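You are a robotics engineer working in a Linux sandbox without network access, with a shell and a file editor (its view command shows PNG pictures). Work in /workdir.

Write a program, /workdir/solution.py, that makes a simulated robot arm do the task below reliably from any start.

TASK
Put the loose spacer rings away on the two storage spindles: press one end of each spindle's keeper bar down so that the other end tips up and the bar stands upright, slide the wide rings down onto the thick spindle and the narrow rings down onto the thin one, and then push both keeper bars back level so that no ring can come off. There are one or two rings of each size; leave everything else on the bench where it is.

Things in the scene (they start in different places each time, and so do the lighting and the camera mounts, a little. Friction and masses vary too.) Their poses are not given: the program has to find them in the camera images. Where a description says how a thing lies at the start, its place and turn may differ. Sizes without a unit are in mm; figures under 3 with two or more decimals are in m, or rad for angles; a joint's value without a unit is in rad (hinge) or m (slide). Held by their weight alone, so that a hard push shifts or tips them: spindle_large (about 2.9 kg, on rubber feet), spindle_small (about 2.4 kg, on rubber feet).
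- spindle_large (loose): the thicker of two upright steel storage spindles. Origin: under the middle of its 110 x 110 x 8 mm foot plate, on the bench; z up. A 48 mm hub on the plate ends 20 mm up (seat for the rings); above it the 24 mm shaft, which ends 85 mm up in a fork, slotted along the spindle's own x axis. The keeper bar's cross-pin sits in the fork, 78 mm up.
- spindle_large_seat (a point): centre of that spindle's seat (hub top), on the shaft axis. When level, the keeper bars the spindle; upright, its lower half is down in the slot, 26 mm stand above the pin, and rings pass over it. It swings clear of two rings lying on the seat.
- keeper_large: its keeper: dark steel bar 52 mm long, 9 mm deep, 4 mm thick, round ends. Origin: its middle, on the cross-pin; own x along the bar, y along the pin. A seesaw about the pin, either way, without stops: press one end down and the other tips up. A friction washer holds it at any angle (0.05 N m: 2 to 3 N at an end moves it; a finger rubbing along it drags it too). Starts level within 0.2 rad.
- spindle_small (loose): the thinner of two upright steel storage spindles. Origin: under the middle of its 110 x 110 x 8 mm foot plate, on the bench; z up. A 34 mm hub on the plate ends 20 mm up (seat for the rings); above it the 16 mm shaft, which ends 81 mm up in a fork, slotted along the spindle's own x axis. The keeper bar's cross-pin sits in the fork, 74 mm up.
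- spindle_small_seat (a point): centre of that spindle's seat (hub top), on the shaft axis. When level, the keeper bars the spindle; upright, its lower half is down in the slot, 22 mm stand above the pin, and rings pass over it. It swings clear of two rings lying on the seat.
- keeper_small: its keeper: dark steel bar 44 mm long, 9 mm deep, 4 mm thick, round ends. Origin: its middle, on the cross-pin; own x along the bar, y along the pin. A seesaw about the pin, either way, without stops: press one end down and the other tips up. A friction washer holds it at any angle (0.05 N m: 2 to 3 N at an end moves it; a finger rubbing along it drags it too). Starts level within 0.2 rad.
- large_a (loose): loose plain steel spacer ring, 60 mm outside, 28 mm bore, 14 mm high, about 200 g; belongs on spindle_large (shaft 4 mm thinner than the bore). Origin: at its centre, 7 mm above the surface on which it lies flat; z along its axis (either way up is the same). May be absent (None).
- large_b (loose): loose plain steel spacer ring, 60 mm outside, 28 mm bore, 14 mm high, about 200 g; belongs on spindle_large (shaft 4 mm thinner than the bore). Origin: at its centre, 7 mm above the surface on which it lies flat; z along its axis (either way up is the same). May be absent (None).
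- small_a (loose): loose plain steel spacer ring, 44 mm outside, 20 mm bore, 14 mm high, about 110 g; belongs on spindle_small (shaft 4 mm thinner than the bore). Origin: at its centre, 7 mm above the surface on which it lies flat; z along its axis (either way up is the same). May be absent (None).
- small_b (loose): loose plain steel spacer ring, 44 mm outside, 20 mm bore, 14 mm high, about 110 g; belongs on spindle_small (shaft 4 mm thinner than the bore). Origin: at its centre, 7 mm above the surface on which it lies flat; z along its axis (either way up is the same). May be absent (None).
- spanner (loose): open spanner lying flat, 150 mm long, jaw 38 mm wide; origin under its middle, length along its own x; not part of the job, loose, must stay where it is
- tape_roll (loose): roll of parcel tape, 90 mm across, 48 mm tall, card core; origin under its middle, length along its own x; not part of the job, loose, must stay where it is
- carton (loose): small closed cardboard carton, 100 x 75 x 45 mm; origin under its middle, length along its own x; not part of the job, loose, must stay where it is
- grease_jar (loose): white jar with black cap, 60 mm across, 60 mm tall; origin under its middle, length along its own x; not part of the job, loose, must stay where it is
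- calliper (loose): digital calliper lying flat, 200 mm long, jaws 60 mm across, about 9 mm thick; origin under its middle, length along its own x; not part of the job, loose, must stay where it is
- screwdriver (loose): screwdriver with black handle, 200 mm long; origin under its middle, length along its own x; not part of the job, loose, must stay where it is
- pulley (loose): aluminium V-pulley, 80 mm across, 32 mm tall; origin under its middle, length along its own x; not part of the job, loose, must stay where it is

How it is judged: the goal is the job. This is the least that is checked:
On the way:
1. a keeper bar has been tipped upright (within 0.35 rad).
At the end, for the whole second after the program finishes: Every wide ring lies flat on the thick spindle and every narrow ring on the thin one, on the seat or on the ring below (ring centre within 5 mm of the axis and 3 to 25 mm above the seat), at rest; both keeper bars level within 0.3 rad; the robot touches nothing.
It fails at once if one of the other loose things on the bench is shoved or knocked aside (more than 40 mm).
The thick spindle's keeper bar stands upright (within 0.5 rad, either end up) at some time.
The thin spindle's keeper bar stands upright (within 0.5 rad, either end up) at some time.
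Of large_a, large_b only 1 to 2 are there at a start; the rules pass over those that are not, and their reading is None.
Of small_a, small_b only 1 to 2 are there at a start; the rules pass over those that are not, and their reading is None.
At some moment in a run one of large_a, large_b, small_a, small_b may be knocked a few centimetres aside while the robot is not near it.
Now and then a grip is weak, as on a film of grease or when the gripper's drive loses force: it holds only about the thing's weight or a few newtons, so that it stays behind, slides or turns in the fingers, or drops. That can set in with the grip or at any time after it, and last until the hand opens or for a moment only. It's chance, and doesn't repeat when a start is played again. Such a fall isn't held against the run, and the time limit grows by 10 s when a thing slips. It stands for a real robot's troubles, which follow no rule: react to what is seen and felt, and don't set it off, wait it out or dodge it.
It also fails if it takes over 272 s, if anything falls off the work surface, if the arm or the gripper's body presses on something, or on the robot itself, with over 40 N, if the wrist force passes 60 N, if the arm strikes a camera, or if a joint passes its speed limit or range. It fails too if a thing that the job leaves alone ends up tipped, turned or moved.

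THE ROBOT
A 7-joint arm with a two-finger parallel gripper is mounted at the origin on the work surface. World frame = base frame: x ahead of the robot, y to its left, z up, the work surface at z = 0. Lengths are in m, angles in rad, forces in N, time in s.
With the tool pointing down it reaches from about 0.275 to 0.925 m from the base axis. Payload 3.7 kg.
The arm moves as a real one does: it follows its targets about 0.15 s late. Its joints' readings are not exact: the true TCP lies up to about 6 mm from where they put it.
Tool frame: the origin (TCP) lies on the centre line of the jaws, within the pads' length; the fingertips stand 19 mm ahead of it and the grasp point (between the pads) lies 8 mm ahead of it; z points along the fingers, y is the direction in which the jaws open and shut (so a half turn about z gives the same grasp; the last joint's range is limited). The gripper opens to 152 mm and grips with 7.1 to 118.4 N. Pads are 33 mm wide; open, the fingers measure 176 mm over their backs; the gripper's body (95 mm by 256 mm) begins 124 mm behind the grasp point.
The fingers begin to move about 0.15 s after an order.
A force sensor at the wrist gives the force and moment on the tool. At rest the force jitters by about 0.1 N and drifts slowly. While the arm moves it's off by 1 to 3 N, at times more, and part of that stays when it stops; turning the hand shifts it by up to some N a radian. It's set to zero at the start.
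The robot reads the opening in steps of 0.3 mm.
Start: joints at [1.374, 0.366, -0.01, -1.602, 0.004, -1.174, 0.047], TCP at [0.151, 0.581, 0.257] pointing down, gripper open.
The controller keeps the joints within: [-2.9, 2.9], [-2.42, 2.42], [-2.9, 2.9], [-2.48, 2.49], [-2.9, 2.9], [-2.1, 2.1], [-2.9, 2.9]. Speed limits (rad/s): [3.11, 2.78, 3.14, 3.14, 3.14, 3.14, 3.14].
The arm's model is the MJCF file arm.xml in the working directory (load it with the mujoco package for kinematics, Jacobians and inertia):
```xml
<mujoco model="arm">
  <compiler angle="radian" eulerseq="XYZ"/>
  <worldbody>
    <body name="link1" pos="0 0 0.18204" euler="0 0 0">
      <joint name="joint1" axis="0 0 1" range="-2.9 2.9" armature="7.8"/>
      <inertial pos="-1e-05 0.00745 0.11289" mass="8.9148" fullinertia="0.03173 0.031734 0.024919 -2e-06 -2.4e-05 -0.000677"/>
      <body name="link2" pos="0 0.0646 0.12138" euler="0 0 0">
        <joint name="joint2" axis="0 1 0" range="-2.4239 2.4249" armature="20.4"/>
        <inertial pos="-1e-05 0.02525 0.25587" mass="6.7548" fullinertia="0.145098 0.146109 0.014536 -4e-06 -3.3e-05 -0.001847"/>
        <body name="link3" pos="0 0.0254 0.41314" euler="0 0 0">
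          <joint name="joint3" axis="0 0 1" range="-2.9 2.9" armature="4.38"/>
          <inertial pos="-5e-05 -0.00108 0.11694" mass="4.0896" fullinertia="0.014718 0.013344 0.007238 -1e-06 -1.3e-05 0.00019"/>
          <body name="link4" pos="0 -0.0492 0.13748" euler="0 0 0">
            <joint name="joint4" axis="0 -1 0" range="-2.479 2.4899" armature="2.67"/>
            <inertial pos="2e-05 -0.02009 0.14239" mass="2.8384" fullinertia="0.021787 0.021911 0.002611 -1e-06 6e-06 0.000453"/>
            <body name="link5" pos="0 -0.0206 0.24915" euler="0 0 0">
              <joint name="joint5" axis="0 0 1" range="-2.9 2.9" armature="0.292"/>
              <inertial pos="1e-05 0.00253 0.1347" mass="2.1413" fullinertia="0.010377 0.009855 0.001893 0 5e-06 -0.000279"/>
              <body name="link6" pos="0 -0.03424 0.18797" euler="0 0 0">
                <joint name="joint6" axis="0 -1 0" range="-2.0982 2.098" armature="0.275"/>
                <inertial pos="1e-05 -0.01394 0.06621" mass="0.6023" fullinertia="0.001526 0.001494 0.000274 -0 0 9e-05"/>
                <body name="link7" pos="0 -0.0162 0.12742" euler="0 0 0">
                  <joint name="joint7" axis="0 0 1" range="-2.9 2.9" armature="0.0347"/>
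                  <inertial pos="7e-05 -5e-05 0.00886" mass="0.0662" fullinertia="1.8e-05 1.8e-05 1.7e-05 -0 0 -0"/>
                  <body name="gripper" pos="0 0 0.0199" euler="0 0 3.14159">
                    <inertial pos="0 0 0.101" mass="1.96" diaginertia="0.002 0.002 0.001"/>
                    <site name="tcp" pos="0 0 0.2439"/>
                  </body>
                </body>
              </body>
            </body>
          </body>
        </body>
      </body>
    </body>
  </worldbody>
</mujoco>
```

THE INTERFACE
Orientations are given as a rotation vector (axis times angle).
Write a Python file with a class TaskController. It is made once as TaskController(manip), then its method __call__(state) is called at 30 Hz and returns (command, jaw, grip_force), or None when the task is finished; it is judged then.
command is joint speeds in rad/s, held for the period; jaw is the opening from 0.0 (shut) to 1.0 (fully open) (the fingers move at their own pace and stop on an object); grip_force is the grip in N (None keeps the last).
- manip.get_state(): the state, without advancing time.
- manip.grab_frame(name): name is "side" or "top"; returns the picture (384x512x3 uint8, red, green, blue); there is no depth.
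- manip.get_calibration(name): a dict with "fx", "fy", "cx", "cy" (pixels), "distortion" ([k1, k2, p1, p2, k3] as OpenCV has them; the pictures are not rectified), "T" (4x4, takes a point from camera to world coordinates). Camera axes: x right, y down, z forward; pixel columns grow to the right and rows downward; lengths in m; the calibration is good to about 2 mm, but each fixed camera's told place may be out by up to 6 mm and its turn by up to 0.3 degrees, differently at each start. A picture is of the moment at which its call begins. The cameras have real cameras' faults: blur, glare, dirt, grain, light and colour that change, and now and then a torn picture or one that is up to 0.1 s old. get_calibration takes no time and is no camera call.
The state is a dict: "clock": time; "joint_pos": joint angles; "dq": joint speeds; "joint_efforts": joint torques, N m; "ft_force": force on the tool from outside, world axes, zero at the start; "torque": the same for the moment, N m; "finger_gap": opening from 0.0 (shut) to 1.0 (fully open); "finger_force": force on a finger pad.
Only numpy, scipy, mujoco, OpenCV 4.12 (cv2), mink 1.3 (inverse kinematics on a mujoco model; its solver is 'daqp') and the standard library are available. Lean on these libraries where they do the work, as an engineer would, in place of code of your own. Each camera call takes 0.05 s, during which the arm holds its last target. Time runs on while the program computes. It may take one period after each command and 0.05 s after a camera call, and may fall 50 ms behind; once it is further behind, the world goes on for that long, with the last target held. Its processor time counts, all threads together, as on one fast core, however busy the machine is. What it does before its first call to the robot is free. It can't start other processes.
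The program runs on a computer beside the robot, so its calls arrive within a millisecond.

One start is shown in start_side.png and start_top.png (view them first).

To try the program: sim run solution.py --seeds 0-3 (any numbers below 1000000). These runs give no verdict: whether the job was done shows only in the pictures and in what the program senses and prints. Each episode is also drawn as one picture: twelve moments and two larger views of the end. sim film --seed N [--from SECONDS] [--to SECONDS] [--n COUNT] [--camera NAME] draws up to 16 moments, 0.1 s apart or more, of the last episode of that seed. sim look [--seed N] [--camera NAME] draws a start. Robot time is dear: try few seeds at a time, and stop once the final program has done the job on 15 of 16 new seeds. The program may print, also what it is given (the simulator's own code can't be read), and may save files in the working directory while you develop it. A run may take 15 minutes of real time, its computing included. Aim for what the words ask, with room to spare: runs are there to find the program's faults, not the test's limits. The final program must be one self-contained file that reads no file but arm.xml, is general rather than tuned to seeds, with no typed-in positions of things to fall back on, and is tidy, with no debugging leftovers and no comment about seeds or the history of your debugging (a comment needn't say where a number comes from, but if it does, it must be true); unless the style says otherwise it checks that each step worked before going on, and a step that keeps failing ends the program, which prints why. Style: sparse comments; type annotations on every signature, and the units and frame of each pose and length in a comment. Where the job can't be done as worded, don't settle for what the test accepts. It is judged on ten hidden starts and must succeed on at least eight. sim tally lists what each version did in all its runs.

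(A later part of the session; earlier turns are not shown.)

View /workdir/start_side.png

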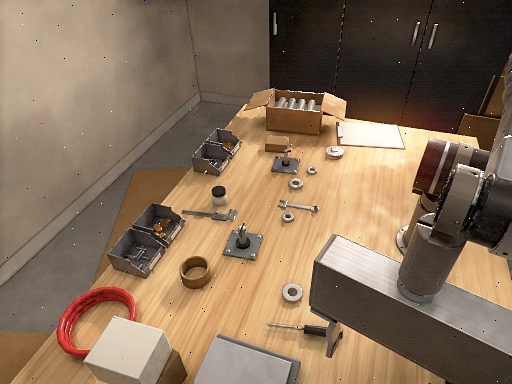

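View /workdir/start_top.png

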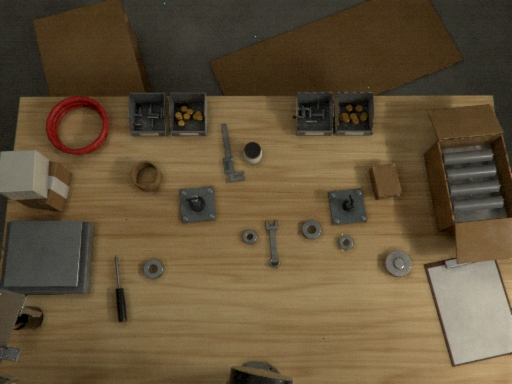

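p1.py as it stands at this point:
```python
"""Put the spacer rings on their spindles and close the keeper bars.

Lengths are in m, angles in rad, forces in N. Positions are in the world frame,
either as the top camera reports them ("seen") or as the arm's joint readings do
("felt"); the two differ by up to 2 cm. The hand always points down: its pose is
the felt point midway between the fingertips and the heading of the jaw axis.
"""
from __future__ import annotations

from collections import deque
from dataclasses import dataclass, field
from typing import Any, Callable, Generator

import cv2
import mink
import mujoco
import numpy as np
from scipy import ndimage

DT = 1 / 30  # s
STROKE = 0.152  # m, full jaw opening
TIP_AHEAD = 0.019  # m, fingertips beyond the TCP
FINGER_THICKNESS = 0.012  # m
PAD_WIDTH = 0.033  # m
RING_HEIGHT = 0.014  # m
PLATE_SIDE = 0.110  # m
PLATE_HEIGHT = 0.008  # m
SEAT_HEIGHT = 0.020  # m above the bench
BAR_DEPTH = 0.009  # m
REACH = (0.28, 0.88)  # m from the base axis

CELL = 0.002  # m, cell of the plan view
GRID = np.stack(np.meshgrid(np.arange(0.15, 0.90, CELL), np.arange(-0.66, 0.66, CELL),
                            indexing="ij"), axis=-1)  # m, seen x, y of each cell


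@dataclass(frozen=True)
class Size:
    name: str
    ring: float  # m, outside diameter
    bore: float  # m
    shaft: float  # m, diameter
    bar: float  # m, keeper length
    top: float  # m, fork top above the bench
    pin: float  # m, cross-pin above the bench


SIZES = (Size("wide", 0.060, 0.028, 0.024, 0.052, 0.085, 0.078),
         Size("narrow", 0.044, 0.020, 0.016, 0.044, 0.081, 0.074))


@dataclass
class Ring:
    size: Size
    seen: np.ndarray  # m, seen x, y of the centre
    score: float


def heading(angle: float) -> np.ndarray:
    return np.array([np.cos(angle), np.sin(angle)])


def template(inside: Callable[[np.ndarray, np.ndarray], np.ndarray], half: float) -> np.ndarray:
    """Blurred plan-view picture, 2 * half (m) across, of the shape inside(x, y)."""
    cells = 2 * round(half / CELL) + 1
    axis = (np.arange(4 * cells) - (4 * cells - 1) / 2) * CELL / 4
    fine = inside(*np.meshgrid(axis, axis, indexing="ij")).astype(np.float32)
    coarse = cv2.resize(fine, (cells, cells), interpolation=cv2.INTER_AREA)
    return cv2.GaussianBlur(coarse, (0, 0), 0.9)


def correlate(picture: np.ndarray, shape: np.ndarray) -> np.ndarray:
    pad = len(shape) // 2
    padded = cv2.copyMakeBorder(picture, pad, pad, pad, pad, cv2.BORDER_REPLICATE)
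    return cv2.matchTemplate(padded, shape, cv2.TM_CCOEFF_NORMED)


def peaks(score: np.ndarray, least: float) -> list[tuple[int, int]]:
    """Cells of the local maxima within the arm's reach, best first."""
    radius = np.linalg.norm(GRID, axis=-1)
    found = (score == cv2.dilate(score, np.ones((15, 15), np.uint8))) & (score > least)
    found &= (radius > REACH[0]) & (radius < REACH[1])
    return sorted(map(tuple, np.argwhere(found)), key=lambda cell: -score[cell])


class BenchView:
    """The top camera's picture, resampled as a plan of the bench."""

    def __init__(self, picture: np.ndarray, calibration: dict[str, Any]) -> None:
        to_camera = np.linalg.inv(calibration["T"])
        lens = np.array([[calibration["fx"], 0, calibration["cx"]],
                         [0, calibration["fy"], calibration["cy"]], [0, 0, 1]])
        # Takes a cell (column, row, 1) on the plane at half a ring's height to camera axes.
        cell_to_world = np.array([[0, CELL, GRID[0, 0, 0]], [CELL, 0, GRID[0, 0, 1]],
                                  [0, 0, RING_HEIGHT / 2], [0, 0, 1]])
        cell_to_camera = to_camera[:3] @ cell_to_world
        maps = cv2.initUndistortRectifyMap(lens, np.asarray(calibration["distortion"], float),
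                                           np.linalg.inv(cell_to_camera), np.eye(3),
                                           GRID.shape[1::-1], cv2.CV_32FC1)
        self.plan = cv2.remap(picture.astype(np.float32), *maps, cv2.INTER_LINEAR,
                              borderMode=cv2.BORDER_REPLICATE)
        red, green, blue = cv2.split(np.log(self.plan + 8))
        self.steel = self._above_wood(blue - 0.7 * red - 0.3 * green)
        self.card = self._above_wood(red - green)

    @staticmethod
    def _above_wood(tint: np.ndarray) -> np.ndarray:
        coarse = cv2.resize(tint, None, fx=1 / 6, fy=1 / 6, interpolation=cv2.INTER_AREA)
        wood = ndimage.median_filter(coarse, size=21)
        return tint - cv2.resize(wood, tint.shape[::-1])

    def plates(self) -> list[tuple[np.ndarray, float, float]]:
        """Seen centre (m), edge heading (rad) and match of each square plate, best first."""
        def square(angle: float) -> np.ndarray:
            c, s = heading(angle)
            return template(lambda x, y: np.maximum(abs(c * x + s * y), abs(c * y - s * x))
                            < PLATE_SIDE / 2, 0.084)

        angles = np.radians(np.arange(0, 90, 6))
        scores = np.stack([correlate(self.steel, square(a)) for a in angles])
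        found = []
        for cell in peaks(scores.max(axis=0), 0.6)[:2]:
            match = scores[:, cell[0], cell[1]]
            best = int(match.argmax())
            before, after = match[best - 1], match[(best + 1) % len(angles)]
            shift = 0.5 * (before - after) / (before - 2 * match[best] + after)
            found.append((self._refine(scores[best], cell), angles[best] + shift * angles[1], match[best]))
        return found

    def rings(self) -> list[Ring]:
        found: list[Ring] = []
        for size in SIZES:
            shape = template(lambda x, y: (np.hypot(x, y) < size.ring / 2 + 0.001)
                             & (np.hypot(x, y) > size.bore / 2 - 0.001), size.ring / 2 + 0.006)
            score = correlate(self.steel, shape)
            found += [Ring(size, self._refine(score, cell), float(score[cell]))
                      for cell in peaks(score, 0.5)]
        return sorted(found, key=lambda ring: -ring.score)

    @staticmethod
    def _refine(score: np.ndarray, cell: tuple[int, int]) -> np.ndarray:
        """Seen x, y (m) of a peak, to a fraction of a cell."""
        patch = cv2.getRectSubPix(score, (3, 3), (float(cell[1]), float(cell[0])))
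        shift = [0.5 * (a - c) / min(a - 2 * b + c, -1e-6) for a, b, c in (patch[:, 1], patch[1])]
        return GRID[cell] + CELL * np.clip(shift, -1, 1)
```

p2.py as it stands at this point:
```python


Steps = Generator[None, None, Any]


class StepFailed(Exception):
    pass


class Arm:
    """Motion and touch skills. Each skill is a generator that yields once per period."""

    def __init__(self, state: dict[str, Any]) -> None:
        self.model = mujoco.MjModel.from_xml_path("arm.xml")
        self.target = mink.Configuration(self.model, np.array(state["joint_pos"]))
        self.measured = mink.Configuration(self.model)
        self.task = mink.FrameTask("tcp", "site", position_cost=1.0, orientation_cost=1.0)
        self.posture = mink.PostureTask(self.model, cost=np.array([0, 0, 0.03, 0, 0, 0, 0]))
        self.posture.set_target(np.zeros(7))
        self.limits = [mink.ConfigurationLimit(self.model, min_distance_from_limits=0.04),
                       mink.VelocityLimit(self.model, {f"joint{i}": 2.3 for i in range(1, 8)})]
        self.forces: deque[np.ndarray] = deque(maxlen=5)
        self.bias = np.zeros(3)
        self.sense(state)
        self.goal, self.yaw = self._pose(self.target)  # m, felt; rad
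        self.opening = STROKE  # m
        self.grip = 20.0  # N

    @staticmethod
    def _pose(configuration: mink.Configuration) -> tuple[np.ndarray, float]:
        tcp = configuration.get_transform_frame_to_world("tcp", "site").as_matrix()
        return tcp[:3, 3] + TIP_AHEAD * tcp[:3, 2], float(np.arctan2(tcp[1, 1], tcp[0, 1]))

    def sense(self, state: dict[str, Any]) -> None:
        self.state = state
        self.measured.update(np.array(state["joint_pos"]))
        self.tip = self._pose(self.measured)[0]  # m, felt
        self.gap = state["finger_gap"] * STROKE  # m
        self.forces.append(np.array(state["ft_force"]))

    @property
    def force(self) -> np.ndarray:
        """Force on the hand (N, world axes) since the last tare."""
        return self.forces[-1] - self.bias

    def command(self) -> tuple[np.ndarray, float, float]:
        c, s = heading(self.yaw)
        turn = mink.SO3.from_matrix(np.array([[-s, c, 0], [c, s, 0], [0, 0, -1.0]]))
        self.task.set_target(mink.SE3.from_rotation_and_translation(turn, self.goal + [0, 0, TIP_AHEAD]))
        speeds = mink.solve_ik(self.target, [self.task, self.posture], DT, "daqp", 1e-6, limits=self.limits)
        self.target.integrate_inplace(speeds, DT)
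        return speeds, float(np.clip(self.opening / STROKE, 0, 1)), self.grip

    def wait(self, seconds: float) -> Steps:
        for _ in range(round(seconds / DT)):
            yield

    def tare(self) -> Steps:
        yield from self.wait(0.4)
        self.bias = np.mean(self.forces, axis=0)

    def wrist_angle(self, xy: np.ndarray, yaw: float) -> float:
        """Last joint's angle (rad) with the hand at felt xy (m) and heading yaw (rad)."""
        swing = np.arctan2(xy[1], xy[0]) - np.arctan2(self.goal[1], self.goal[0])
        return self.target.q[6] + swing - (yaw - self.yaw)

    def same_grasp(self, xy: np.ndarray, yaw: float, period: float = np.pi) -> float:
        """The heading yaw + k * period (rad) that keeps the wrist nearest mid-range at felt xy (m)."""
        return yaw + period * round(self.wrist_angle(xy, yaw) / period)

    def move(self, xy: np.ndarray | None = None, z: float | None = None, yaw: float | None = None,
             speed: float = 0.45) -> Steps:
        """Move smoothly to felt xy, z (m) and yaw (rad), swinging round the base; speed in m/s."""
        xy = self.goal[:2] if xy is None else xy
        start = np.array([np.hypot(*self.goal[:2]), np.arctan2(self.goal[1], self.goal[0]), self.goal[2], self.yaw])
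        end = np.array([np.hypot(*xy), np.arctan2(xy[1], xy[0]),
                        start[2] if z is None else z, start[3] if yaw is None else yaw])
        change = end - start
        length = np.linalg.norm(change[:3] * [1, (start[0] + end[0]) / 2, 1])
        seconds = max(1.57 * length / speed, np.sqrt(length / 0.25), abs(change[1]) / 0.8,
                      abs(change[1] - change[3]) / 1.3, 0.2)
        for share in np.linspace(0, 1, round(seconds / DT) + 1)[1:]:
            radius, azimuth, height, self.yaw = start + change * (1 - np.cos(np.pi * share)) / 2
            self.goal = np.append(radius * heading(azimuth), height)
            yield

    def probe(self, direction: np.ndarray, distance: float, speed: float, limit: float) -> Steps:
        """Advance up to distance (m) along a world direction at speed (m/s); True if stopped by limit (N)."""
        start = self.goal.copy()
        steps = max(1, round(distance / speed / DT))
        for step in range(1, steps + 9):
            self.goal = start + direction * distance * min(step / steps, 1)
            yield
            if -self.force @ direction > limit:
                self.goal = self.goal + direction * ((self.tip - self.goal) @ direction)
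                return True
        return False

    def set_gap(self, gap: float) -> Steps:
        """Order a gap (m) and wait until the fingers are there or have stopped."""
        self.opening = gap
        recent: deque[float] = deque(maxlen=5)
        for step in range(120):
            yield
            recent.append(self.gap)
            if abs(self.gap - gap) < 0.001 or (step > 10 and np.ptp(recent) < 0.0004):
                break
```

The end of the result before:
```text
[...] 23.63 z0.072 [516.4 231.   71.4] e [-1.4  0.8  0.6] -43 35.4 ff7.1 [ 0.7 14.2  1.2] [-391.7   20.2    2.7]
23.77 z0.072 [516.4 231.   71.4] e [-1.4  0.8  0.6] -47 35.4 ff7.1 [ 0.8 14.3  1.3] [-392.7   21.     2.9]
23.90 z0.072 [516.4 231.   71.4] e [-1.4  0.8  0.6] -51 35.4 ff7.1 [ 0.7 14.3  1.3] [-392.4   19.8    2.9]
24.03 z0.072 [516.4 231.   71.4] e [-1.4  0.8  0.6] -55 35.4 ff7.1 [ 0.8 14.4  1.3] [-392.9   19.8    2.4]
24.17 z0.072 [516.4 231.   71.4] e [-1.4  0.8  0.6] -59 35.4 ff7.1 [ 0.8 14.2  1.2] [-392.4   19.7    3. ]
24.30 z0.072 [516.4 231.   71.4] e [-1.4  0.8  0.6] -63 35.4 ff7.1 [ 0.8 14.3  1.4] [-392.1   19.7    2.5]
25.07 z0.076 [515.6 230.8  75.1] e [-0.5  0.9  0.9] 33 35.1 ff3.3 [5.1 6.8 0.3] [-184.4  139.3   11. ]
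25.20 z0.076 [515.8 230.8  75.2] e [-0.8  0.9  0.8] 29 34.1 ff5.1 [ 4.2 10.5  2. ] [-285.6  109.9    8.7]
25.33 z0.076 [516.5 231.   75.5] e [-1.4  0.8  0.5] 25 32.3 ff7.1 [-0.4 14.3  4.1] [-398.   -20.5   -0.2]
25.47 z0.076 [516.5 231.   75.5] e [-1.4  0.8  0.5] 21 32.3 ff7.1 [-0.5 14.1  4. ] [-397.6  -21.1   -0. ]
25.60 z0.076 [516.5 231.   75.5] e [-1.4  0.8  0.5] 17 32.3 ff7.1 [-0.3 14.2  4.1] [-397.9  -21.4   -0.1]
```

```bash
cd /workdir; cat > t2.py <<'E'
from p1 import *
import glob,pickle
for f in sorted(glob.glob('d/s*.pkl')):
    d=pickle.load(open(f,'rb'))
    v=BenchView(np.median(d['top'],0),d['ctop']);out=[]
    for r in v.rings():
        if r.score<.62: continue
        D=np.linalg.norm(GRID-r.seen,axis=-1);s=r.size
        b=np.median(v.steel[D<s.bore*.3]);a=np.median(v.steel[(D>s.bore/2+.003)&(D<s.ring/2-.003)]);o=np.median(v.steel[(D>s.ring/2+.004)&(D<s.ring/2+.01)])
        if a-o>.05: out.append(f"{s.name[0]}{r.score:.2f} c{a-o:.2f} b{(a-b)/(a-o):.2f}")
    print(' | '.join(out))
# box corner heights by triangulation
d=pickle.load(open('d/s0.pkl','rb'))
cv2.imwrite('o.png',np.hstack([cv2.resize(np.median(d['top'],0).astype(np.uint8)[90:290,392:512],None,fx=4,fy=4),cv2.resize(np.median(d['side'],0).astype(np.uint8)[50:183,220:380],(960,800))])[...,::-1])
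E
python t2.py
```

View /workdir/o.png

```text
w0.96 c0.36 b0.96 | n0.96 c0.37 b0.86 | n0.94 c0.33 b0.92 | n0.74 c0.26 b-0.01 | w0.62 c0.24 b-0.33
w0.97 c0.37 b1.14 | w0.96 c0.40 b1.16 | n0.96 c0.39 b1.12 | n0.92 c0.24 b0.63 | w0.67 c0.25 b-0.13 | n0.66 c0.22 b-0.04 | n0.62 c0.37 b0.76
w0.95 c0.38 b1.27 | n0.95 c0.38 b1.30 | n0.94 c0.33 b1.28 | w0.93 c0.35 b1.52 | w0.63 c0.22 b-0.01
w0.96 c0.46 b1.23 | n0.95 c0.44 b1.27 | w0.69 c0.21 b0.13
w0.94 c0.26 b0.70 | n0.92 c0.26 b0.51 | n0.92 c0.25 b0.61 | w0.84 c0.26 b0.25 | n0.74 c0.16 b0.02 | w0.65 c0.18 b-0.39 | n0.64 c0.10 b1.14 | n0.63 c0.23 b0.70
w0.96 c0.34 b1.10 | w0.94 c0.30 b1.01 | n0.91 c0.30 b0.86 | n0.67 c0.21 b-0.10 | w0.67 c0.24 b-0.05
w0.94 c0.40 b1.46 | n0.94 c0.33 b1.24 | w0.71 c0.31 b0.02
w0.95 c0.29 b1.02 | w0.95 c0.33 b1.19 | n0.95 c0.31 b1.15 | w0.69 c0.26 b-0.10 | n0.65 c0.21 b-0.06
w0.97 c0.45 b1.22 | n0.96 c0.40 b1.03 | w0.95 c0.42 b1.40 | w0.68 c0.25 b-0.08 | n0.66 c0.21 b-0.06
w0.96 c0.41 b1.29 | w0.96 c0.49 b1.23 | n0.94 c0.42 b1.54 | w0.66 c0.27 b-0.15
w0.97 c0.37 b1.25 | n0.95 c0.32 b1.01 | n0.94 c0.34 b1.18
w0.97 c0.42 b1.26 | n0.96 c0.42 b1.05 | n0.71 c0.21 b0.04 | w0.63 c0.27 b-0.24
```

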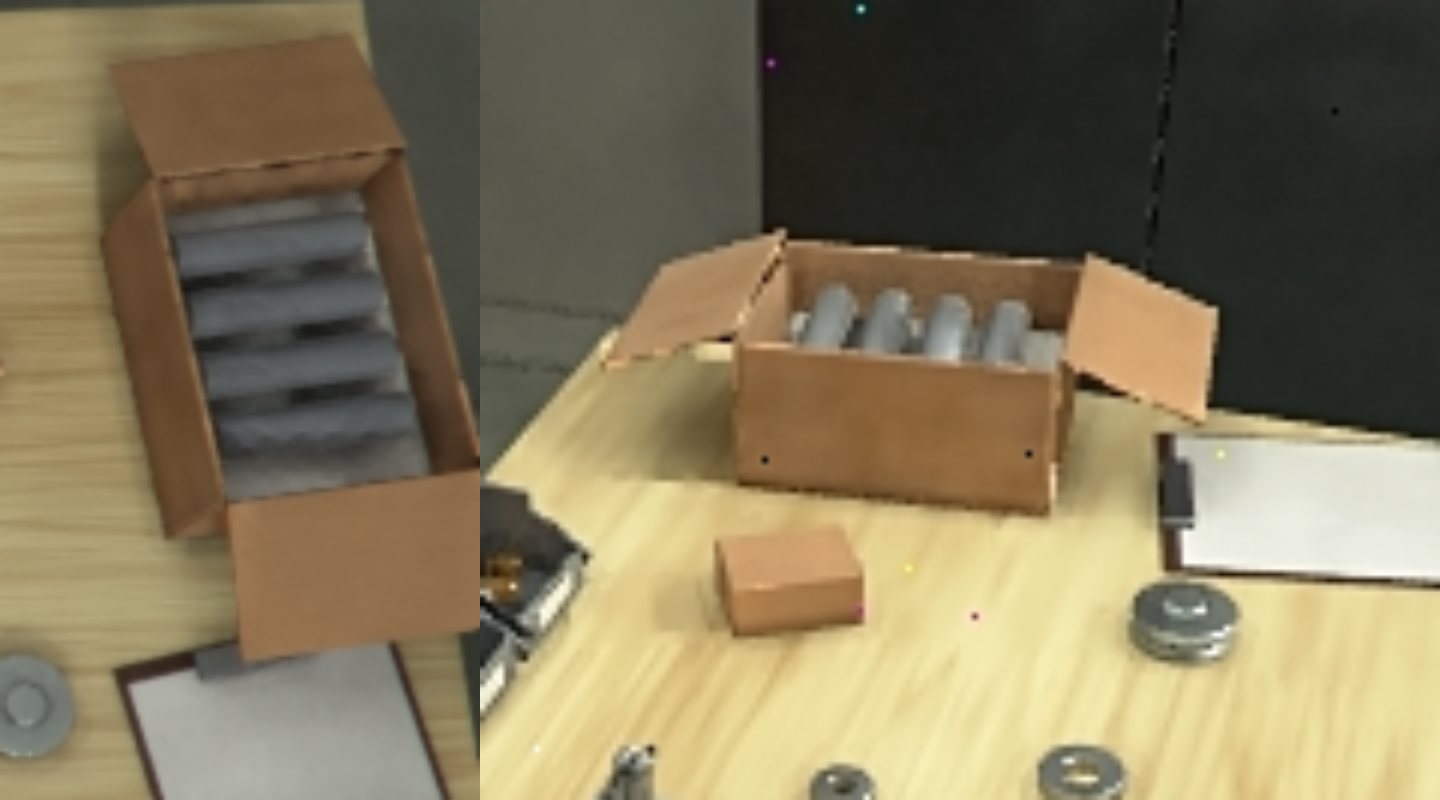

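```bash
cd /workdir; python - <<'E'
s=open('p1.py').read()
a=s.index("    def rings(self)"); b=s.index("    @staticmethod\n    def _refine")
s=s[:a]+'''    def rings(self) -> list[Ring]:
        """The rings lying on the bare bench, best match first."""
        candidates = []
        for size in SIZES:
            shape = template(lambda x, y: (np.hypot(x, y) < size.ring / 2 + 0.001)
                             & (np.hypot(x, y) > size.bore / 2 - 0.001), size.ring / 2 + 0.006)
            score = correlate(self.steel, shape)
            candidates += [Ring(size, self._refine(score, cell), float(score[cell]))
                           for cell in peaks(score, 0.68)]
        found: list[Ring] = []
        for ring in sorted(candidates, key=lambda ring: -ring.score):
            if all(np.linalg.norm(ring.seen - other.seen) > 0.03 for other in found) and self._is_ring(ring):
                found.append(ring)
        return found

    def _is_ring(self, ring: Ring) -> bool:
        radius = np.linalg.norm(GRID - ring.seen, axis=-1)
        inner, outer = ring.size.bore / 2, ring.size.ring / 2
        bore, face, around = (np.median(self.steel[(radius >= low) & (radius < high)]) for low, high in
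                              ((0, 0.6 * inner), (inner + 0.003, outer - 0.003), (outer + 0.004, outer + 0.01)))
        return face - around > 0.08 and (ring.score > 0.8 or face - bore > 0.45 * (face - around))

    def grasp_heading(self, ring: Ring) -> float:
        """The jaw heading (rad) that leaves the fingers most room beside the ring."""
        steel, card = (cv2.GaussianBlur(tint, (0, 0), 1) for tint in (self.steel, self.card))
        taken = (abs(steel) > 0.13) | (card > 0.06)
        taken &= np.linalg.norm(GRID - ring.seen, axis=-1) > ring.size.ring / 2 + 0.009
        taken = cv2.morphologyEx(taken.astype(np.uint8), cv2.MORPH_OPEN, np.ones((3, 3), np.uint8))
        room = ndimage.distance_transform_edt(taken == 0) * CELL
        along = ring.size.ring / 2 + GRASP_MARGIN + np.linspace(0, FINGER_THICKNESS, 3)
        along, across = np.meshgrid(np.append(along, -along), np.linspace(-0.5, 0.5, 7) * PAD_WIDTH)

        def merit(angle: float) -> float:
            points = ring.seen + np.outer(along, heading(angle)) + np.outer(across, heading(angle + np.pi / 2))
            free = np.minimum(ndimage.map_coordinates(room, ((points - GRID[0, 0]) / CELL).T, order=1), 0.03)
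            # Other things being equal, the long gripper body stays clear of the bench's ends.
            return free.min() + free.mean() + 0.004 * abs(np.cos(angle))

        return max(np.radians(np.arange(0, 180, 5)), key=merit)

'''+s[b:]
s=s.replace("REACH = (","GRASP_MARGIN = 0.009  # m, between each open pad and a ring\nTRAVEL_HEIGHT = 0.145  # m, of the fingertips\nREACH = (")
s=s.replace("from dataclasses import dataclass, field","from dataclasses import dataclass")
open('p1.py','w').write(s)
E
cat > p2.py <<'E'


Steps = Generator[None, None, Any]


class StepFailed(Exception):
    pass


class Arm:
    """Motion and touch skills. Each skill is a generator that yields once per period."""

    def __init__(self, state: dict[str, Any]) -> None:
        model = mujoco.MjModel.from_xml_path("arm.xml")
        self.target = mink.Configuration(model, np.array(state["joint_pos"]))
        self.measured = mink.Configuration(model)
        self.task = mink.FrameTask("tcp", "site", position_cost=1.0, orientation_cost=1.0)
        self.posture = mink.PostureTask(model, cost=np.array([0, 0, 0.03, 0, 0, 0, 0]))
        self.posture.set_target(self.target.q)
        self.limits = [mink.ConfigurationLimit(model, min_distance_from_limits=0.04),
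                       mink.VelocityLimit(model, {f"joint{i}": 2.3 for i in range(1, 8)})]
        self.forces: deque[np.ndarray] = deque(maxlen=4)
        self.bias = np.zeros(3)
        self.sense(state)
        self.goal, self.yaw = self._pose(self.target)  # m, felt; rad
        self.opening = STROKE  # m
        self.grip = LIGHT_GRIP

    @staticmethod
    def _pose(configuration: mink.Configuration) -> tuple[np.ndarray, float]:
        """Felt fingertip position (m) and jaw heading (rad)."""
        tcp = configuration.get_transform_frame_to_world("tcp", "site").as_matrix()
        return tcp[:3, 3] + TIP_AHEAD * tcp[:3, 2], float(np.arctan2(tcp[1, 1], tcp[0, 1]))

    def sense(self, state: dict[str, Any]) -> None:
        self.measured.update(np.array(state["joint_pos"]))
        self.tip = self._pose(self.measured)[0]  # m, felt
        self.gap = state["finger_gap"] * STROKE  # m
        self.pad_force = state["finger_force"]
        self.forces.append(np.array(state["ft_force"]))

    @property
    def force(self) -> np.ndarray:
        """Force on the hand (world axes) since the last tare."""
        return self.forces[-1] - self.bias

    def command(self) -> tuple[np.ndarray, float, float]:
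        c, s = heading(self.yaw)
        turn = mink.SO3.from_matrix(np.array([[-s, c, 0], [c, s, 0], [0, 0, -1.0]]))
        self.task.set_target(mink.SE3.from_rotation_and_translation(turn, self.goal + [0, 0, TIP_AHEAD]))
        speeds = mink.solve_ik(self.target, [self.task, self.posture], DT, "daqp", 1e-6, limits=self.limits)
        self.target.integrate_inplace(speeds, DT)
        return speeds, float(np.clip(self.opening / STROKE, 0, 1)), self.grip

    def wait(self, seconds: float) -> Steps:
        for _ in range(round(seconds / DT)):
            yield

    def tare(self) -> Steps:
        yield from self.wait(0.45)
        self.bias = np.mean(self.forces, axis=0)

    def same_grasp(self, xy: np.ndarray, yaw: float, period: float = np.pi) -> float:
        """The heading yaw + k * period (rad) that keeps the last joint nearest mid-range at felt xy (m)."""
        swing = np.arctan2(xy[1], xy[0]) - np.arctan2(self.goal[1], self.goal[0])
        return yaw + period * round((self.target.q[6] + swing - (yaw - self.yaw)) / period)

    def move(self, xy: np.ndarray | None = None, z: float | None = None, yaw: float | None = None,
             speed: float = 0.5) -> Steps:
        """Move smoothly to felt xy, z (m) and yaw (rad), swinging round the base; speed in m/s."""
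        xy = self.goal[:2] if xy is None else xy
        start = np.array([np.hypot(*self.goal[:2]), np.arctan2(self.goal[1], self.goal[0]), self.goal[2], self.yaw])
        end = np.array([np.hypot(*xy), np.arctan2(xy[1], xy[0]),
                        start[2] if z is None else z, start[3] if yaw is None else yaw])
        change = end - start
        length = np.linalg.norm(change[:3] * [1, (start[0] + end[0]) / 2, 1])
        seconds = max(1.57 * length / speed, np.sqrt(length / 0.2), abs(change[1]) / 0.9,
                      abs(change[1] - change[3]) / 1.3, 0.2)
        for share in np.linspace(0, 1, round(seconds / DT) + 1)[1:]:
            radius, azimuth, height, self.yaw = start + change * (1 - np.cos(np.pi * share)) / 2
            self.goal = np.append(radius * heading(azimuth), height)
            yield

    def rise(self, z: float = TRAVEL_HEIGHT) -> Steps:
        """Go straight up to felt z (m); the slow start keeps joint friction from pulling the hand aside."""
        if z > self.goal[2] + 0.015:
            for _ in range(12):
                self.goal = self.goal + [0, 0, 0.025 * DT]
                yield
        yield from self.move(z=z)

    def come_down(self, xy: np.ndarray, z: float, yaw: float | None = None) -> Steps:
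        """Arrive at felt xy, z (m) from above and one side, and tare.

        The joints stick on short reversals, so only a final move of a fixed direction is exact.
        """
        aside = 0.012 * heading(np.arctan2(xy[1], xy[0]) + np.pi / 2)
        yield from self.move(xy + aside, max(z + 0.03, self.goal[2]), yaw)
        yield from self.move(xy, z)
        yield from self.tare()

    def lower(self, z: float, speed: float, limit: float) -> Steps:
        """Descend to felt z (m) at speed (m/s); True if a force over limit stopped the hand first."""
        lagging = 6
        while lagging:
            lagging -= self.goal[2] <= z
            self.goal = np.append(self.goal[:2], max(z, self.goal[2] - speed * DT))
            yield
            if np.linalg.norm(self.force) > limit:
                self.goal[2] = self.tip[2] + 0.002
                return True
        return False

    def set_gap(self, gap: float) -> Steps:
        """Order a gap (m) and wait until the fingers are there or have stopped."""
        self.opening = gap
        recent: deque[float] = deque(maxlen=5)
        for step in range(90):
            yield
            recent.append(self.gap)
            if abs(self.gap - gap) < 0.0015 or (step > 9 and np.ptp(recent) < 0.0004):
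                break

    def close(self, gap: float, speed: float, limit: float = np.inf) -> Steps:
        """Narrow to gap (m) at speed (m/s); True if a pad force over limit came first."""
        self.opening = self.gap
        lagging = 7
        while lagging:
            lagging -= self.opening <= gap
            self.opening = max(gap, self.opening - speed * DT)
            yield
            if self.pad_force > limit:
                return True
        return False

    def gauge(self) -> Steps:
        """Touch both sides of the fixed thing between the open fingers.

        Returns its felt middle and its width along the jaw axis (m), or None if it isn't found.
        """
        axis, step = heading(self.yaw), 0.010
        faces: dict[float, float] = {}
        for _ in range(4):
            yield from self.tare()
            if not (yield from self.close(0.008, 0.035, limit=0.6)):
                return None
            side = 1.0 if self.force[:2] @ axis > 0 else -1.0
            faces[side] = self.tip[:2] @ axis + side * self.gap / 2
            if len(faces) == 2:
                middle = self.tip[:2] + axis * ((faces[1] + faces[-1]) / 2 - self.tip[:2] @ axis)
                return middle, faces[1] - faces[-1]
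            yield from self.set_gap(self.gap + 2 * step + 0.008)
            yield from self.move(self.goal[:2] + side * step * axis)
        return None
E
cat > p3.py <<'E'


@dataclass
class Spindle:
    size: Size
    seen: np.ndarray  # m, seen x, y of the axis
    xy: np.ndarray  # m, felt x, y of the axis
    floor: float  # m, felt z of the bench under it
    yaw: float  # rad, heading of the keeper bar
    stacked: int = 0
    expected: int = 1

    @property
    def fork_top(self) -> float:
        """Felt z (m)."""
        return self.floor + self.size.top

    @property
    def bar_top(self) -> float:
        """Felt z (m) of the upright keeper's upper end."""
        return self.floor + self.size.pin + self.size.bar / 2

    @property
    def stack_top(self) -> float:
        """Felt z (m) on which the next ring will lie."""
        return self.floor + SEAT_HEIGHT + self.stacked * RING_HEIGHT


class TaskController:
    def __init__(self, manip: Any) -> None:
        self.manip = manip
        self.arm = Arm(manip.get_state())
        self.spindles: list[Spindle] = []
        self.steps = self.job()

    def __call__(self, state: dict[str, Any]) -> tuple[np.ndarray, float, float] | None:
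        self.arm.sense(state)
        try:
            next(self.steps)
        except StopIteration:
            return None
        return self.arm.command()

    def job(self) -> Steps:
        try:
            plates = self.photograph().plates()
            if len(plates) < 2:
                raise StepFailed("cannot see both spindles")
            for seen, edge in sorted(plates, key=lambda plate: -plate[0][1]):
                spindle = yield from self.survey(seen, edge)
                self.spindles.append(spindle)
                yield from self.raise_keeper(spindle)
            yield from self.stow_rings()
            for spindle in self.spindles:
                yield from self.level_keeper(spindle)
            print("Done:", ", ".join(f"{s.stacked} {s.size.name}" for s in self.spindles), "stowed, keepers level")
        except StepFailed as failure:
            print("Stopped:", failure)
        yield from self.arm.rise()
        yield from self.arm.wait(0.4)

    def photograph(self) -> BenchView:
        frames = [self.manip.grab_frame("top") for _ in range(5)]
        return BenchView(np.median(frames, axis=0), self.manip.get_calibration("top"))

    def look(self) -> Steps:
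        """Swing out of the camera's way, to the nearer side, and return a view of the bench."""
        arm = self.arm
        park = 0.45 * heading(np.copysign(1.4, arm.goal[1]))
        yield from arm.rise()
        yield from arm.move(park, 0.22, arm.same_grasp(park, 0.0))
        yield from arm.wait(0.3)
        return self.photograph()

    def felt(self, seen: np.ndarray) -> np.ndarray:
        """Felt x, y, z (m) of the bench at seen x, y (m), corrected by the spindles surveyed so far."""
        if not self.spindles:
            return np.append(seen, 0.0)
        errors = [np.append(s.xy - s.seen, s.floor) for s in self.spindles]
        weights = [1 / (np.sum((s.seen - seen) ** 2) + 1e-3) for s in self.spindles]
        return np.append(seen, 0.0) + np.average(errors, axis=0, weights=weights)

    def survey(self, seen: np.ndarray, edge: float) -> Steps:
        """Find by touch a spindle's size, axis, height and keeper heading.

        seen is its plate's centre (m) and edge the heading of a plate edge (rad).
        """
        arm = self.arm
        xy, floor = np.split(self.felt(seen), [2])
        first = arm.same_grasp(xy, edge, np.pi / 2)
        yaws = (first, arm.same_grasp(xy, first + np.pi / 2))
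        arm.opening = 0.09
        yield from arm.move(xy, TRAVEL_HEIGHT, first)
        yield from arm.move(z=floor[0] + 0.095)
        yield from arm.tare()
        if (yield from arm.lower(floor[0] + 0.056, 0.05, 6)):
            raise StepFailed("the fingers met something beside a spindle")
        widths = [0.0, 0.0]
        for attempt in range(5):
            which = attempt % 2
            if attempt:
                yield from arm.set_gap(0.09)
                yield from arm.move(xy, yaw=yaws[which])
            xy, widths[which] = (yield from arm.gauge()) or (xy, 0.0)
            size = next((s for s in SIZES if abs(min(widths) - s.shaft) < 0.003
                         and abs(max(widths) - s.bar) < 0.004), None)
            if size and all(size != other.size for other in self.spindles):
                break
        else:
            raise StepFailed(f"a spindle measures {np.round(widths, 3)} m, which fits neither kind")
        yaw = yaws[int(np.argmax(widths))]
        yield from arm.set_gap(0.075)
        yield from arm.move(xy, floor[0] + size.top + 0.025)
        arm.opening = 0.0
        yield from arm.come_down(xy, floor[0] + size.top + 0.012, yaw)
        if not (yield from arm.lower(floor[0] + size.top - 0.012, 0.012, 6)):
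            raise StepFailed("cannot feel the top of a spindle")
        spindle = Spindle(size, seen, xy, arm.tip[2] - size.top, yaw)
        yield from arm.rise(spindle.bar_top + 0.015)
        return spindle

    def raise_keeper(self, spindle: Spindle) -> Steps:
        """Press one end of the level keeper down with one finger, then pinch the bar upright."""
        arm, size = self.arm, spindle.size
        near, far = size.shaft / 2 + 0.004, size.bar / 2 + 0.008  # m, from the axis to each pad
        for side in (1, -1, 1):
            xy = spindle.xy + side * heading(spindle.yaw) * (near - far) / 2
            arm.opening = near + far
            yield from arm.come_down(xy, spindle.fork_top + 0.012, spindle.yaw)
            yield from arm.lower(spindle.floor + size.pin - size.bar / 2 + 0.002, 0.025, 14)
            yield from arm.set_gap(near + far + 0.016)
            yield from arm.rise(spindle.bar_top + 0.01)
            if (yield from self.pinch_upright(spindle)):
                return
            yield from self.level_keeper(spindle)
        raise StepFailed(f"the keeper for the {size.name} rings will not stand upright")

    def pinch_upright(self, spindle: Spindle) -> Steps:
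        """Square the raised keeper between the pads; True if it was felt there."""
        arm = self.arm
        arm.opening, arm.grip = spindle.size.bar + 0.012, LIGHT_GRIP
        yield from arm.come_down(spindle.xy, spindle.fork_top + 0.004, spindle.yaw)
        yield from arm.close(0.004, 0.05)
        upright = abs(arm.gap - BAR_DEPTH) < 0.003
        yield from arm.set_gap(0.04)
        yield from arm.rise()
        return upright

    def level_keeper(self, spindle: Spindle) -> Steps:
        """Push the keeper over with one finger, then press both its ends to the same height."""
        arm, size = self.arm, spindle.size
        for side in (1, -1, 1):
            arm.opening, arm.grip = 0.08, LIGHT_GRIP
            yield from arm.come_down(spindle.xy + side * 0.024 * heading(spindle.yaw),
                                     spindle.fork_top + 0.005, spindle.yaw)
            yield from arm.close(0.016, 0.06)
            yield from arm.rise(spindle.bar_top + 0.01)
            arm.opening = size.shaft + 0.006
            yield from arm.come_down(spindle.xy, spindle.fork_top + 0.016)
            level = spindle.floor + size.pin + BAR_DEPTH / 2
            stopped = yield from arm.lower(level - 0.005, 0.012, 12)
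            height = arm.tip[2]
            yield from arm.rise()
            if stopped and abs(height - level) < 0.002:
                return
        raise StepFailed(f"the keeper for the {size.name} rings will not lie level")

    def stow_rings(self) -> Steps:
        by_size = {spindle.size: spindle for spindle in self.spindles}
        failures = 0
        while failures < 6:
            view = yield from self.look()
            rings = view.rings()
            for size, spindle in by_size.items():
                loose = sum(ring.size == size for ring in rings)
                spindle.expected = min(2, max(spindle.expected, spindle.stacked + loose))
            rings = [ring for ring in rings if by_size[ring.size].stacked < 2]
            if all(spindle.stacked >= spindle.expected for spindle in self.spindles):
                return
            if not rings:
                print("A ring is missing")
                failures += 1
                continue
            ring = rings[failures % len(rings)]
            failures += not (yield from self.stow(ring, view.grasp_heading(ring), by_size[ring.size]))
        raise StepFailed("rings are still loose after repeated tries")

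    def stow(self, ring: Ring, yaw: float, spindle: Spindle) -> Steps:
        """Take one ring, with jaw heading yaw (rad), to its spindle; True if it is on the stack."""
        arm = self.arm
        if not (yield from self.pick(ring, yaw)):
            print("Missed a ring")
            return False
        origin, origin_yaw = arm.goal.copy(), arm.yaw
        yield from arm.rise()
        if self.holds(ring.size):
            yield from self.thread(spindle)
        if self.holds(ring.size):
            pass
        return True

    def holds(self, size: Size) -> bool:
        return abs(self.arm.gap - size.ring) < 0.004

    def pick(self, ring: Ring, yaw: float) -> Steps:
        arm = self.arm
        xy, (floor,) = np.split(self.felt(ring.seen), [2])
        arm.opening, arm.grip = ring.size.ring + 2 * GRASP_MARGIN, RING_GRIP
        yield from arm.move(xy, TRAVEL_HEIGHT, arm.same_grasp(xy, yaw))
        yield from arm.move(z=floor + 0.022)
        yield from arm.tare()
        if (yield from arm.lower(floor - 0.008, 0.015, 4)):
            print('TABLE', round((arm.tip[2]-floor)*1e3,1))
            floor = arm.tip[2]
            yield from arm.rise(floor + 0.025)
            yield from arm.lower(floor + 0.003, 0.02, 50)
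        yield from arm.close(ring.size.ring - 0.012, 0.03, 0.15)
        print('FIRST', round((arm.gap-ring.size.ring)*500,1))
        yield from arm.set_gap(0.0)
        print('GAP', arm.gap)
        return self.holds(ring.size)

    def thread(self, spindle: Spindle) -> Steps:
        arm = self.arm
        across = heading(spindle.yaw + np.pi / 2)
        for shift in (0, .003, -.003, .006, -.006):
            yield from arm.come_down(spindle.xy + shift * across, spindle.bar_top + 0.012, spindle.yaw)
            blocked = yield from arm.lower(spindle.fork_top - 0.022, 0.018, 6)
            print('INS', shift, blocked, arm.tip[2]-spindle.fork_top, arm.force)
            if not blocked:
                break
            yield from arm.rise()
        if not (yield from arm.lower(spindle.stack_top + 0.012, 0.03, 10)):
            yield from arm.lower(spindle.stack_top - 0.003, 0.012, 10)
        print('SEAT', arm.tip[2]-spindle.stack_top, arm.force)
        spindle.stacked += 1
        yield from arm.set_gap(spindle.size.ring + 0.02)
        yield from arm.rise()
E
sed -i 's/^GRASP_MARGIN/LIGHT_GRIP, RING_GRIP = 7.1, 18.0  # N\nGRASP_MARGIN/; s/angles\[best\] + shift \* angles\[1\], match\[best\]))/angles[best] + shift * angles[1]))/; s/tuple\[np.ndarray, float, float\]\]:/tuple[np.ndarray, float]]:/; s/Seen centre (m), edge heading (rad) and match of each square plate, best first/Seen centre (m) and edge heading (rad) of the two foot plates/' p1.py
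cat > dev.py <<'E'


import pickle, sys, inspect
np.set_printoptions(precision=4,suppress=True)
_T=TaskController
def _wrap(cls,name):
    f=getattr(cls,name)
    def g(self,*a,**k):
        r=yield from f(self,*a,**k)
        if not isinstance(r,BenchView): print(f'  [{_now[0]:.1f}] {name}',r if not isinstance(r,Spindle) else (r.size.name,r.xy,r.xy-r.seen,round(r.floor,4),round(r.yaw,2)))
        else: print(f'  [{_now[0]:.1f}] look',[(x.size.name[0],x.seen.round(3).tolist(),round(x.score,2)) for x in r.rings()])
        return r
    setattr(cls,name,g)
_now=[0]
for n in ('survey','pinch_upright','level_keeper','stow','look','count_stack','thread'):
    if hasattr(_T,n): _wrap(_T,n)
_wrap(Arm,'gauge')
class TaskController(_T):
    def __init__(s,m):
        super().__init__(m); s.log=[]; s.id=int(m.get_calibration('top')['T'][0,3]*1e6); s.views=[]; print('id',s.id)
    def photograph(s):
        v=super().photograph(); s.views.append(v.plan.astype(np.uint8)); return v
    def __call__(s,st):
        _now[0]=st['clock']; r=super().__call__(st); a=s.arm
        g=s.steps; names=[]
        while g is not None:
            if g.__name__!='g': names.append(g.__name__)
            g=g.gi_yieldfrom
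        s.log.append(('/'.join(names[-2:]),st,a.goal.copy(),a.tip.copy(),a.opening,a.yaw,a.target.q.copy()))
        if r is None:
            pickle.dump(s.log,open(f'd/log{s.id}.pkl','wb')); pickle.dump(s.views,open(f'd/views{s.id}.pkl','wb'))
        return r
E
cat p1.py p2.py p3.py dev.py > exp.py; time sim run exp.py --seeds 1
```

```text
seed 1: ran (33.92 s, 0.23 s of it while the program computed)
  peaks (forces smoothed over 0.04 s; joint_speed as a share of its limit): {'wrist_N': 18.47, 'joint_speed': 0.64}
  printed:
    id 195371
      [7.8] gauge (array([0.4955, 0.2391]), np.float64(0.04427240471673494))
      [14.4] gauge (array([0.4938, 0.2306]), np.float64(0.011023484726695898))
      [19.8] gauge (array([0.4928, 0.2316]), np.float64(0.043337045211879976))
      [25.9] gauge (array([0.4932, 0.2304]), np.float64(0.011057406999087138))
      [31.2] gauge (array([0.4928, 0.2312]), np.float64(0.04314185397160125))
    Stopped: a spindle measures [0.043 0.011] m, which fits neither kind
seed 1 drawn, picture: /workdir/pics/film_15_1.png
1 run

real	0m54.150s
user	0m0.041s
sys	0m0.004s
```

```bash
cd /workdir; cat > e3.py <<'E'

_B=TaskController
class TaskController(_B):
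    def job(s):
        a=s.arm
        for p,ang in s.photograph().plates():
            a.opening=.09
            yaw=a.same_grasp(p,ang,np.pi/2)
            yield from a.move(p,0.145,yaw)
            yield from a.move(z=.06)
            r=yield from a.gauge()
            yield from a.set_gap(.08)
            if r[1]<.035:
                yield from a.move(r[0],yaw=yaw+np.pi/2); r=yield from a.gauge(); yield from a.set_gap(.08)
                yield from a.move(r[0],yaw=yaw)
            else: yield from a.move(r[0],yaw=yaw+np.pi/2)
            r=yield from a.gauge()
            yield from a.set_gap(.05)
            for z in (.076,.07,.055,.05,.045,.04,.03):
                yield from a.come_down(r[0],z)
                yield from a.close(0.002,.05,6.5); yield from a.wait(.1)
                print(z,a.tip,a.gap,a.force)
                yield from a.set_gap(.055)
            yield from a.rise()
E
cat p1.py p2.py p3.py dev.py e3.py > exp.py; time sim run exp.py --seeds 1
```

```text
seed 1: ran (67.62 s, 0.13 s of it while the program computed)
  peaks (forces smoothed over 0.04 s; joint_speed as a share of its limit): {'wrist_N': 19.31, 'joint_speed': 0.64}
  printed:
    id 195371
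      [6.5] gauge (array([0.4957, 0.2389]), np.float64(0.04364890230624152))
      [12.8] gauge (array([0.494 , 0.2302]), np.float64(0.011085418829727411))
    0.076 [0.4944 0.2302 0.0765] 0.010585571878279116 [-0.519  -3.0661  2.6118]
    0.07 [0.4948 0.23   0.0708] 0.011101941238195173 [-0.7284 -2.1717  5.0675]
    0.055 [0.4944 0.2301 0.055 ] 0.011101941238195173 [ 0.6869 -4.1231  3.9985]
    0.05 [0.4947 0.23   0.0507] 0.011101941238195173 [-2.0708 -1.9505  6.5731]
    0.045 [0.4947 0.23   0.0457] 0.014458342077649528 [ 0.6088 -4.8688  1.6974]
    0.04 [0.4944 0.2301 0.0406] 0.015491080797481635 [-0.7384 -5.4045  6.3306]
    0.03 [0.4943 0.23   0.0306] 0.015749265477439663 [-3.5921 -0.0568  6.7843]
      [40.4] gauge (array([ 0.6342, -0.0723]), np.float64(0.05052065693115023))
      [46.2] gauge (array([ 0.6392, -0.0722]), np.float64(0.0168157349230047))
    0.076 [ 0.6392 -0.0725  0.0767] 0.016523819517313746 [-7.5879  2.6226 14.1298]
    0.07 [ 0.6391 -0.0725  0.07  ] 0.01678200419727177 [-6.1186  2.6097 12.0209]
    0.055 [ 0.6391 -0.0726  0.0551] 0.01678200419727177 [-5.4301  2.2749 12.2699]
    0.05 [ 0.6392 -0.0718  0.0499] 0.01678200419727177 [-5.7633  2.095  12.1527]
    0.045 [ 0.6391 -0.0718  0.0449] 0.0227202518363064 [-5.3401  2.4571  8.7508]
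    0.04 [ 0.6389 -0.0731  0.0402] 0.023494805876180483 [-7.0037  2.6112 14.6159]
    0.03 [ 0.6389 -0.0727  0.03  ] 0.023752990556138512 [-5.0385  2.306  10.8371]
seed 1 drawn, picture: /workdir/pics/film_16_1.png
1 run

real	1m41.301s
user	0m0.038s
sys	0m0.012s
```

```bash
cd /workdir; python - <<'E'
s=open('p3.py').read()
s=s.replace("""abs(min(widths) - s.shaft) < 0.003
                         and abs(max(widths) - s.bar) < 0.004)""","""0.6 < min(widths) / s.shaft < 1.05
                         and abs(max(widths) - s.bar) < 0.0035)""").replace("floor[0] + 0.056","floor[0] + 0.06")
s=s.replace("arm.lower(spindle.fork_top - 0.022, 0.018, 6)","arm.lower(spindle.floor + 0.04, 0.02, 6)")
open('p3.py','w').write(s)
E
cat p1.py p2.py p3.py dev.py > exp.py; time sim run exp.py --seeds 1
```

```text
seed 1: stopped at 117.97 s: the force at the wrist passed 60 N (117.97 s, 0.29 s of it while the program computed)
  peaks (forces smoothed over 0.04 s; joint_speed as a share of its limit): {'wrist_N': 60.64, 'joint_speed': 0.64}
  printed:
    id 195371
      [7.7] gauge (array([0.4955, 0.2391]), np.float64(0.04427257524748035))
      [14.2] gauge (array([0.4938, 0.2306]), np.float64(0.011001164860220292))
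      [19.4] survey ('narrow', array([0.4938, 0.2306]), array([ 0.004 , -0.0097]), np.float64(-0.002), np.float64(-0.29))
      [27.1] pinch_upright False
      [47.4] level_keeper None
      [55.3] pinch_upright True
      [61.8] gauge (array([ 0.6393, -0.0733]), np.float64(0.05053370459500289))
      [67.7] gauge (array([ 0.6387, -0.075 ]), np.float64(0.016758967246299106))
      [72.7] survey ('wide', array([ 0.6387, -0.075 ]), array([ 0.0037, -0.0103]), np.float64(-0.0022), np.float64(-1.73))
      [80.7] pinch_upright False
      [102.2] level_keeper None
      [110.4] pinch_upright True
      [113.2] look [('w', [0.379, -0.229], 0.96), ('n', [0.529, -0.165], 0.89)]
    TABLE 0.8
seed 1 drawn, picture: /workdir/pics/film_17_1.png
1 run

real	3m43.482s
user	0m0.060s
sys	0m0.009s
```

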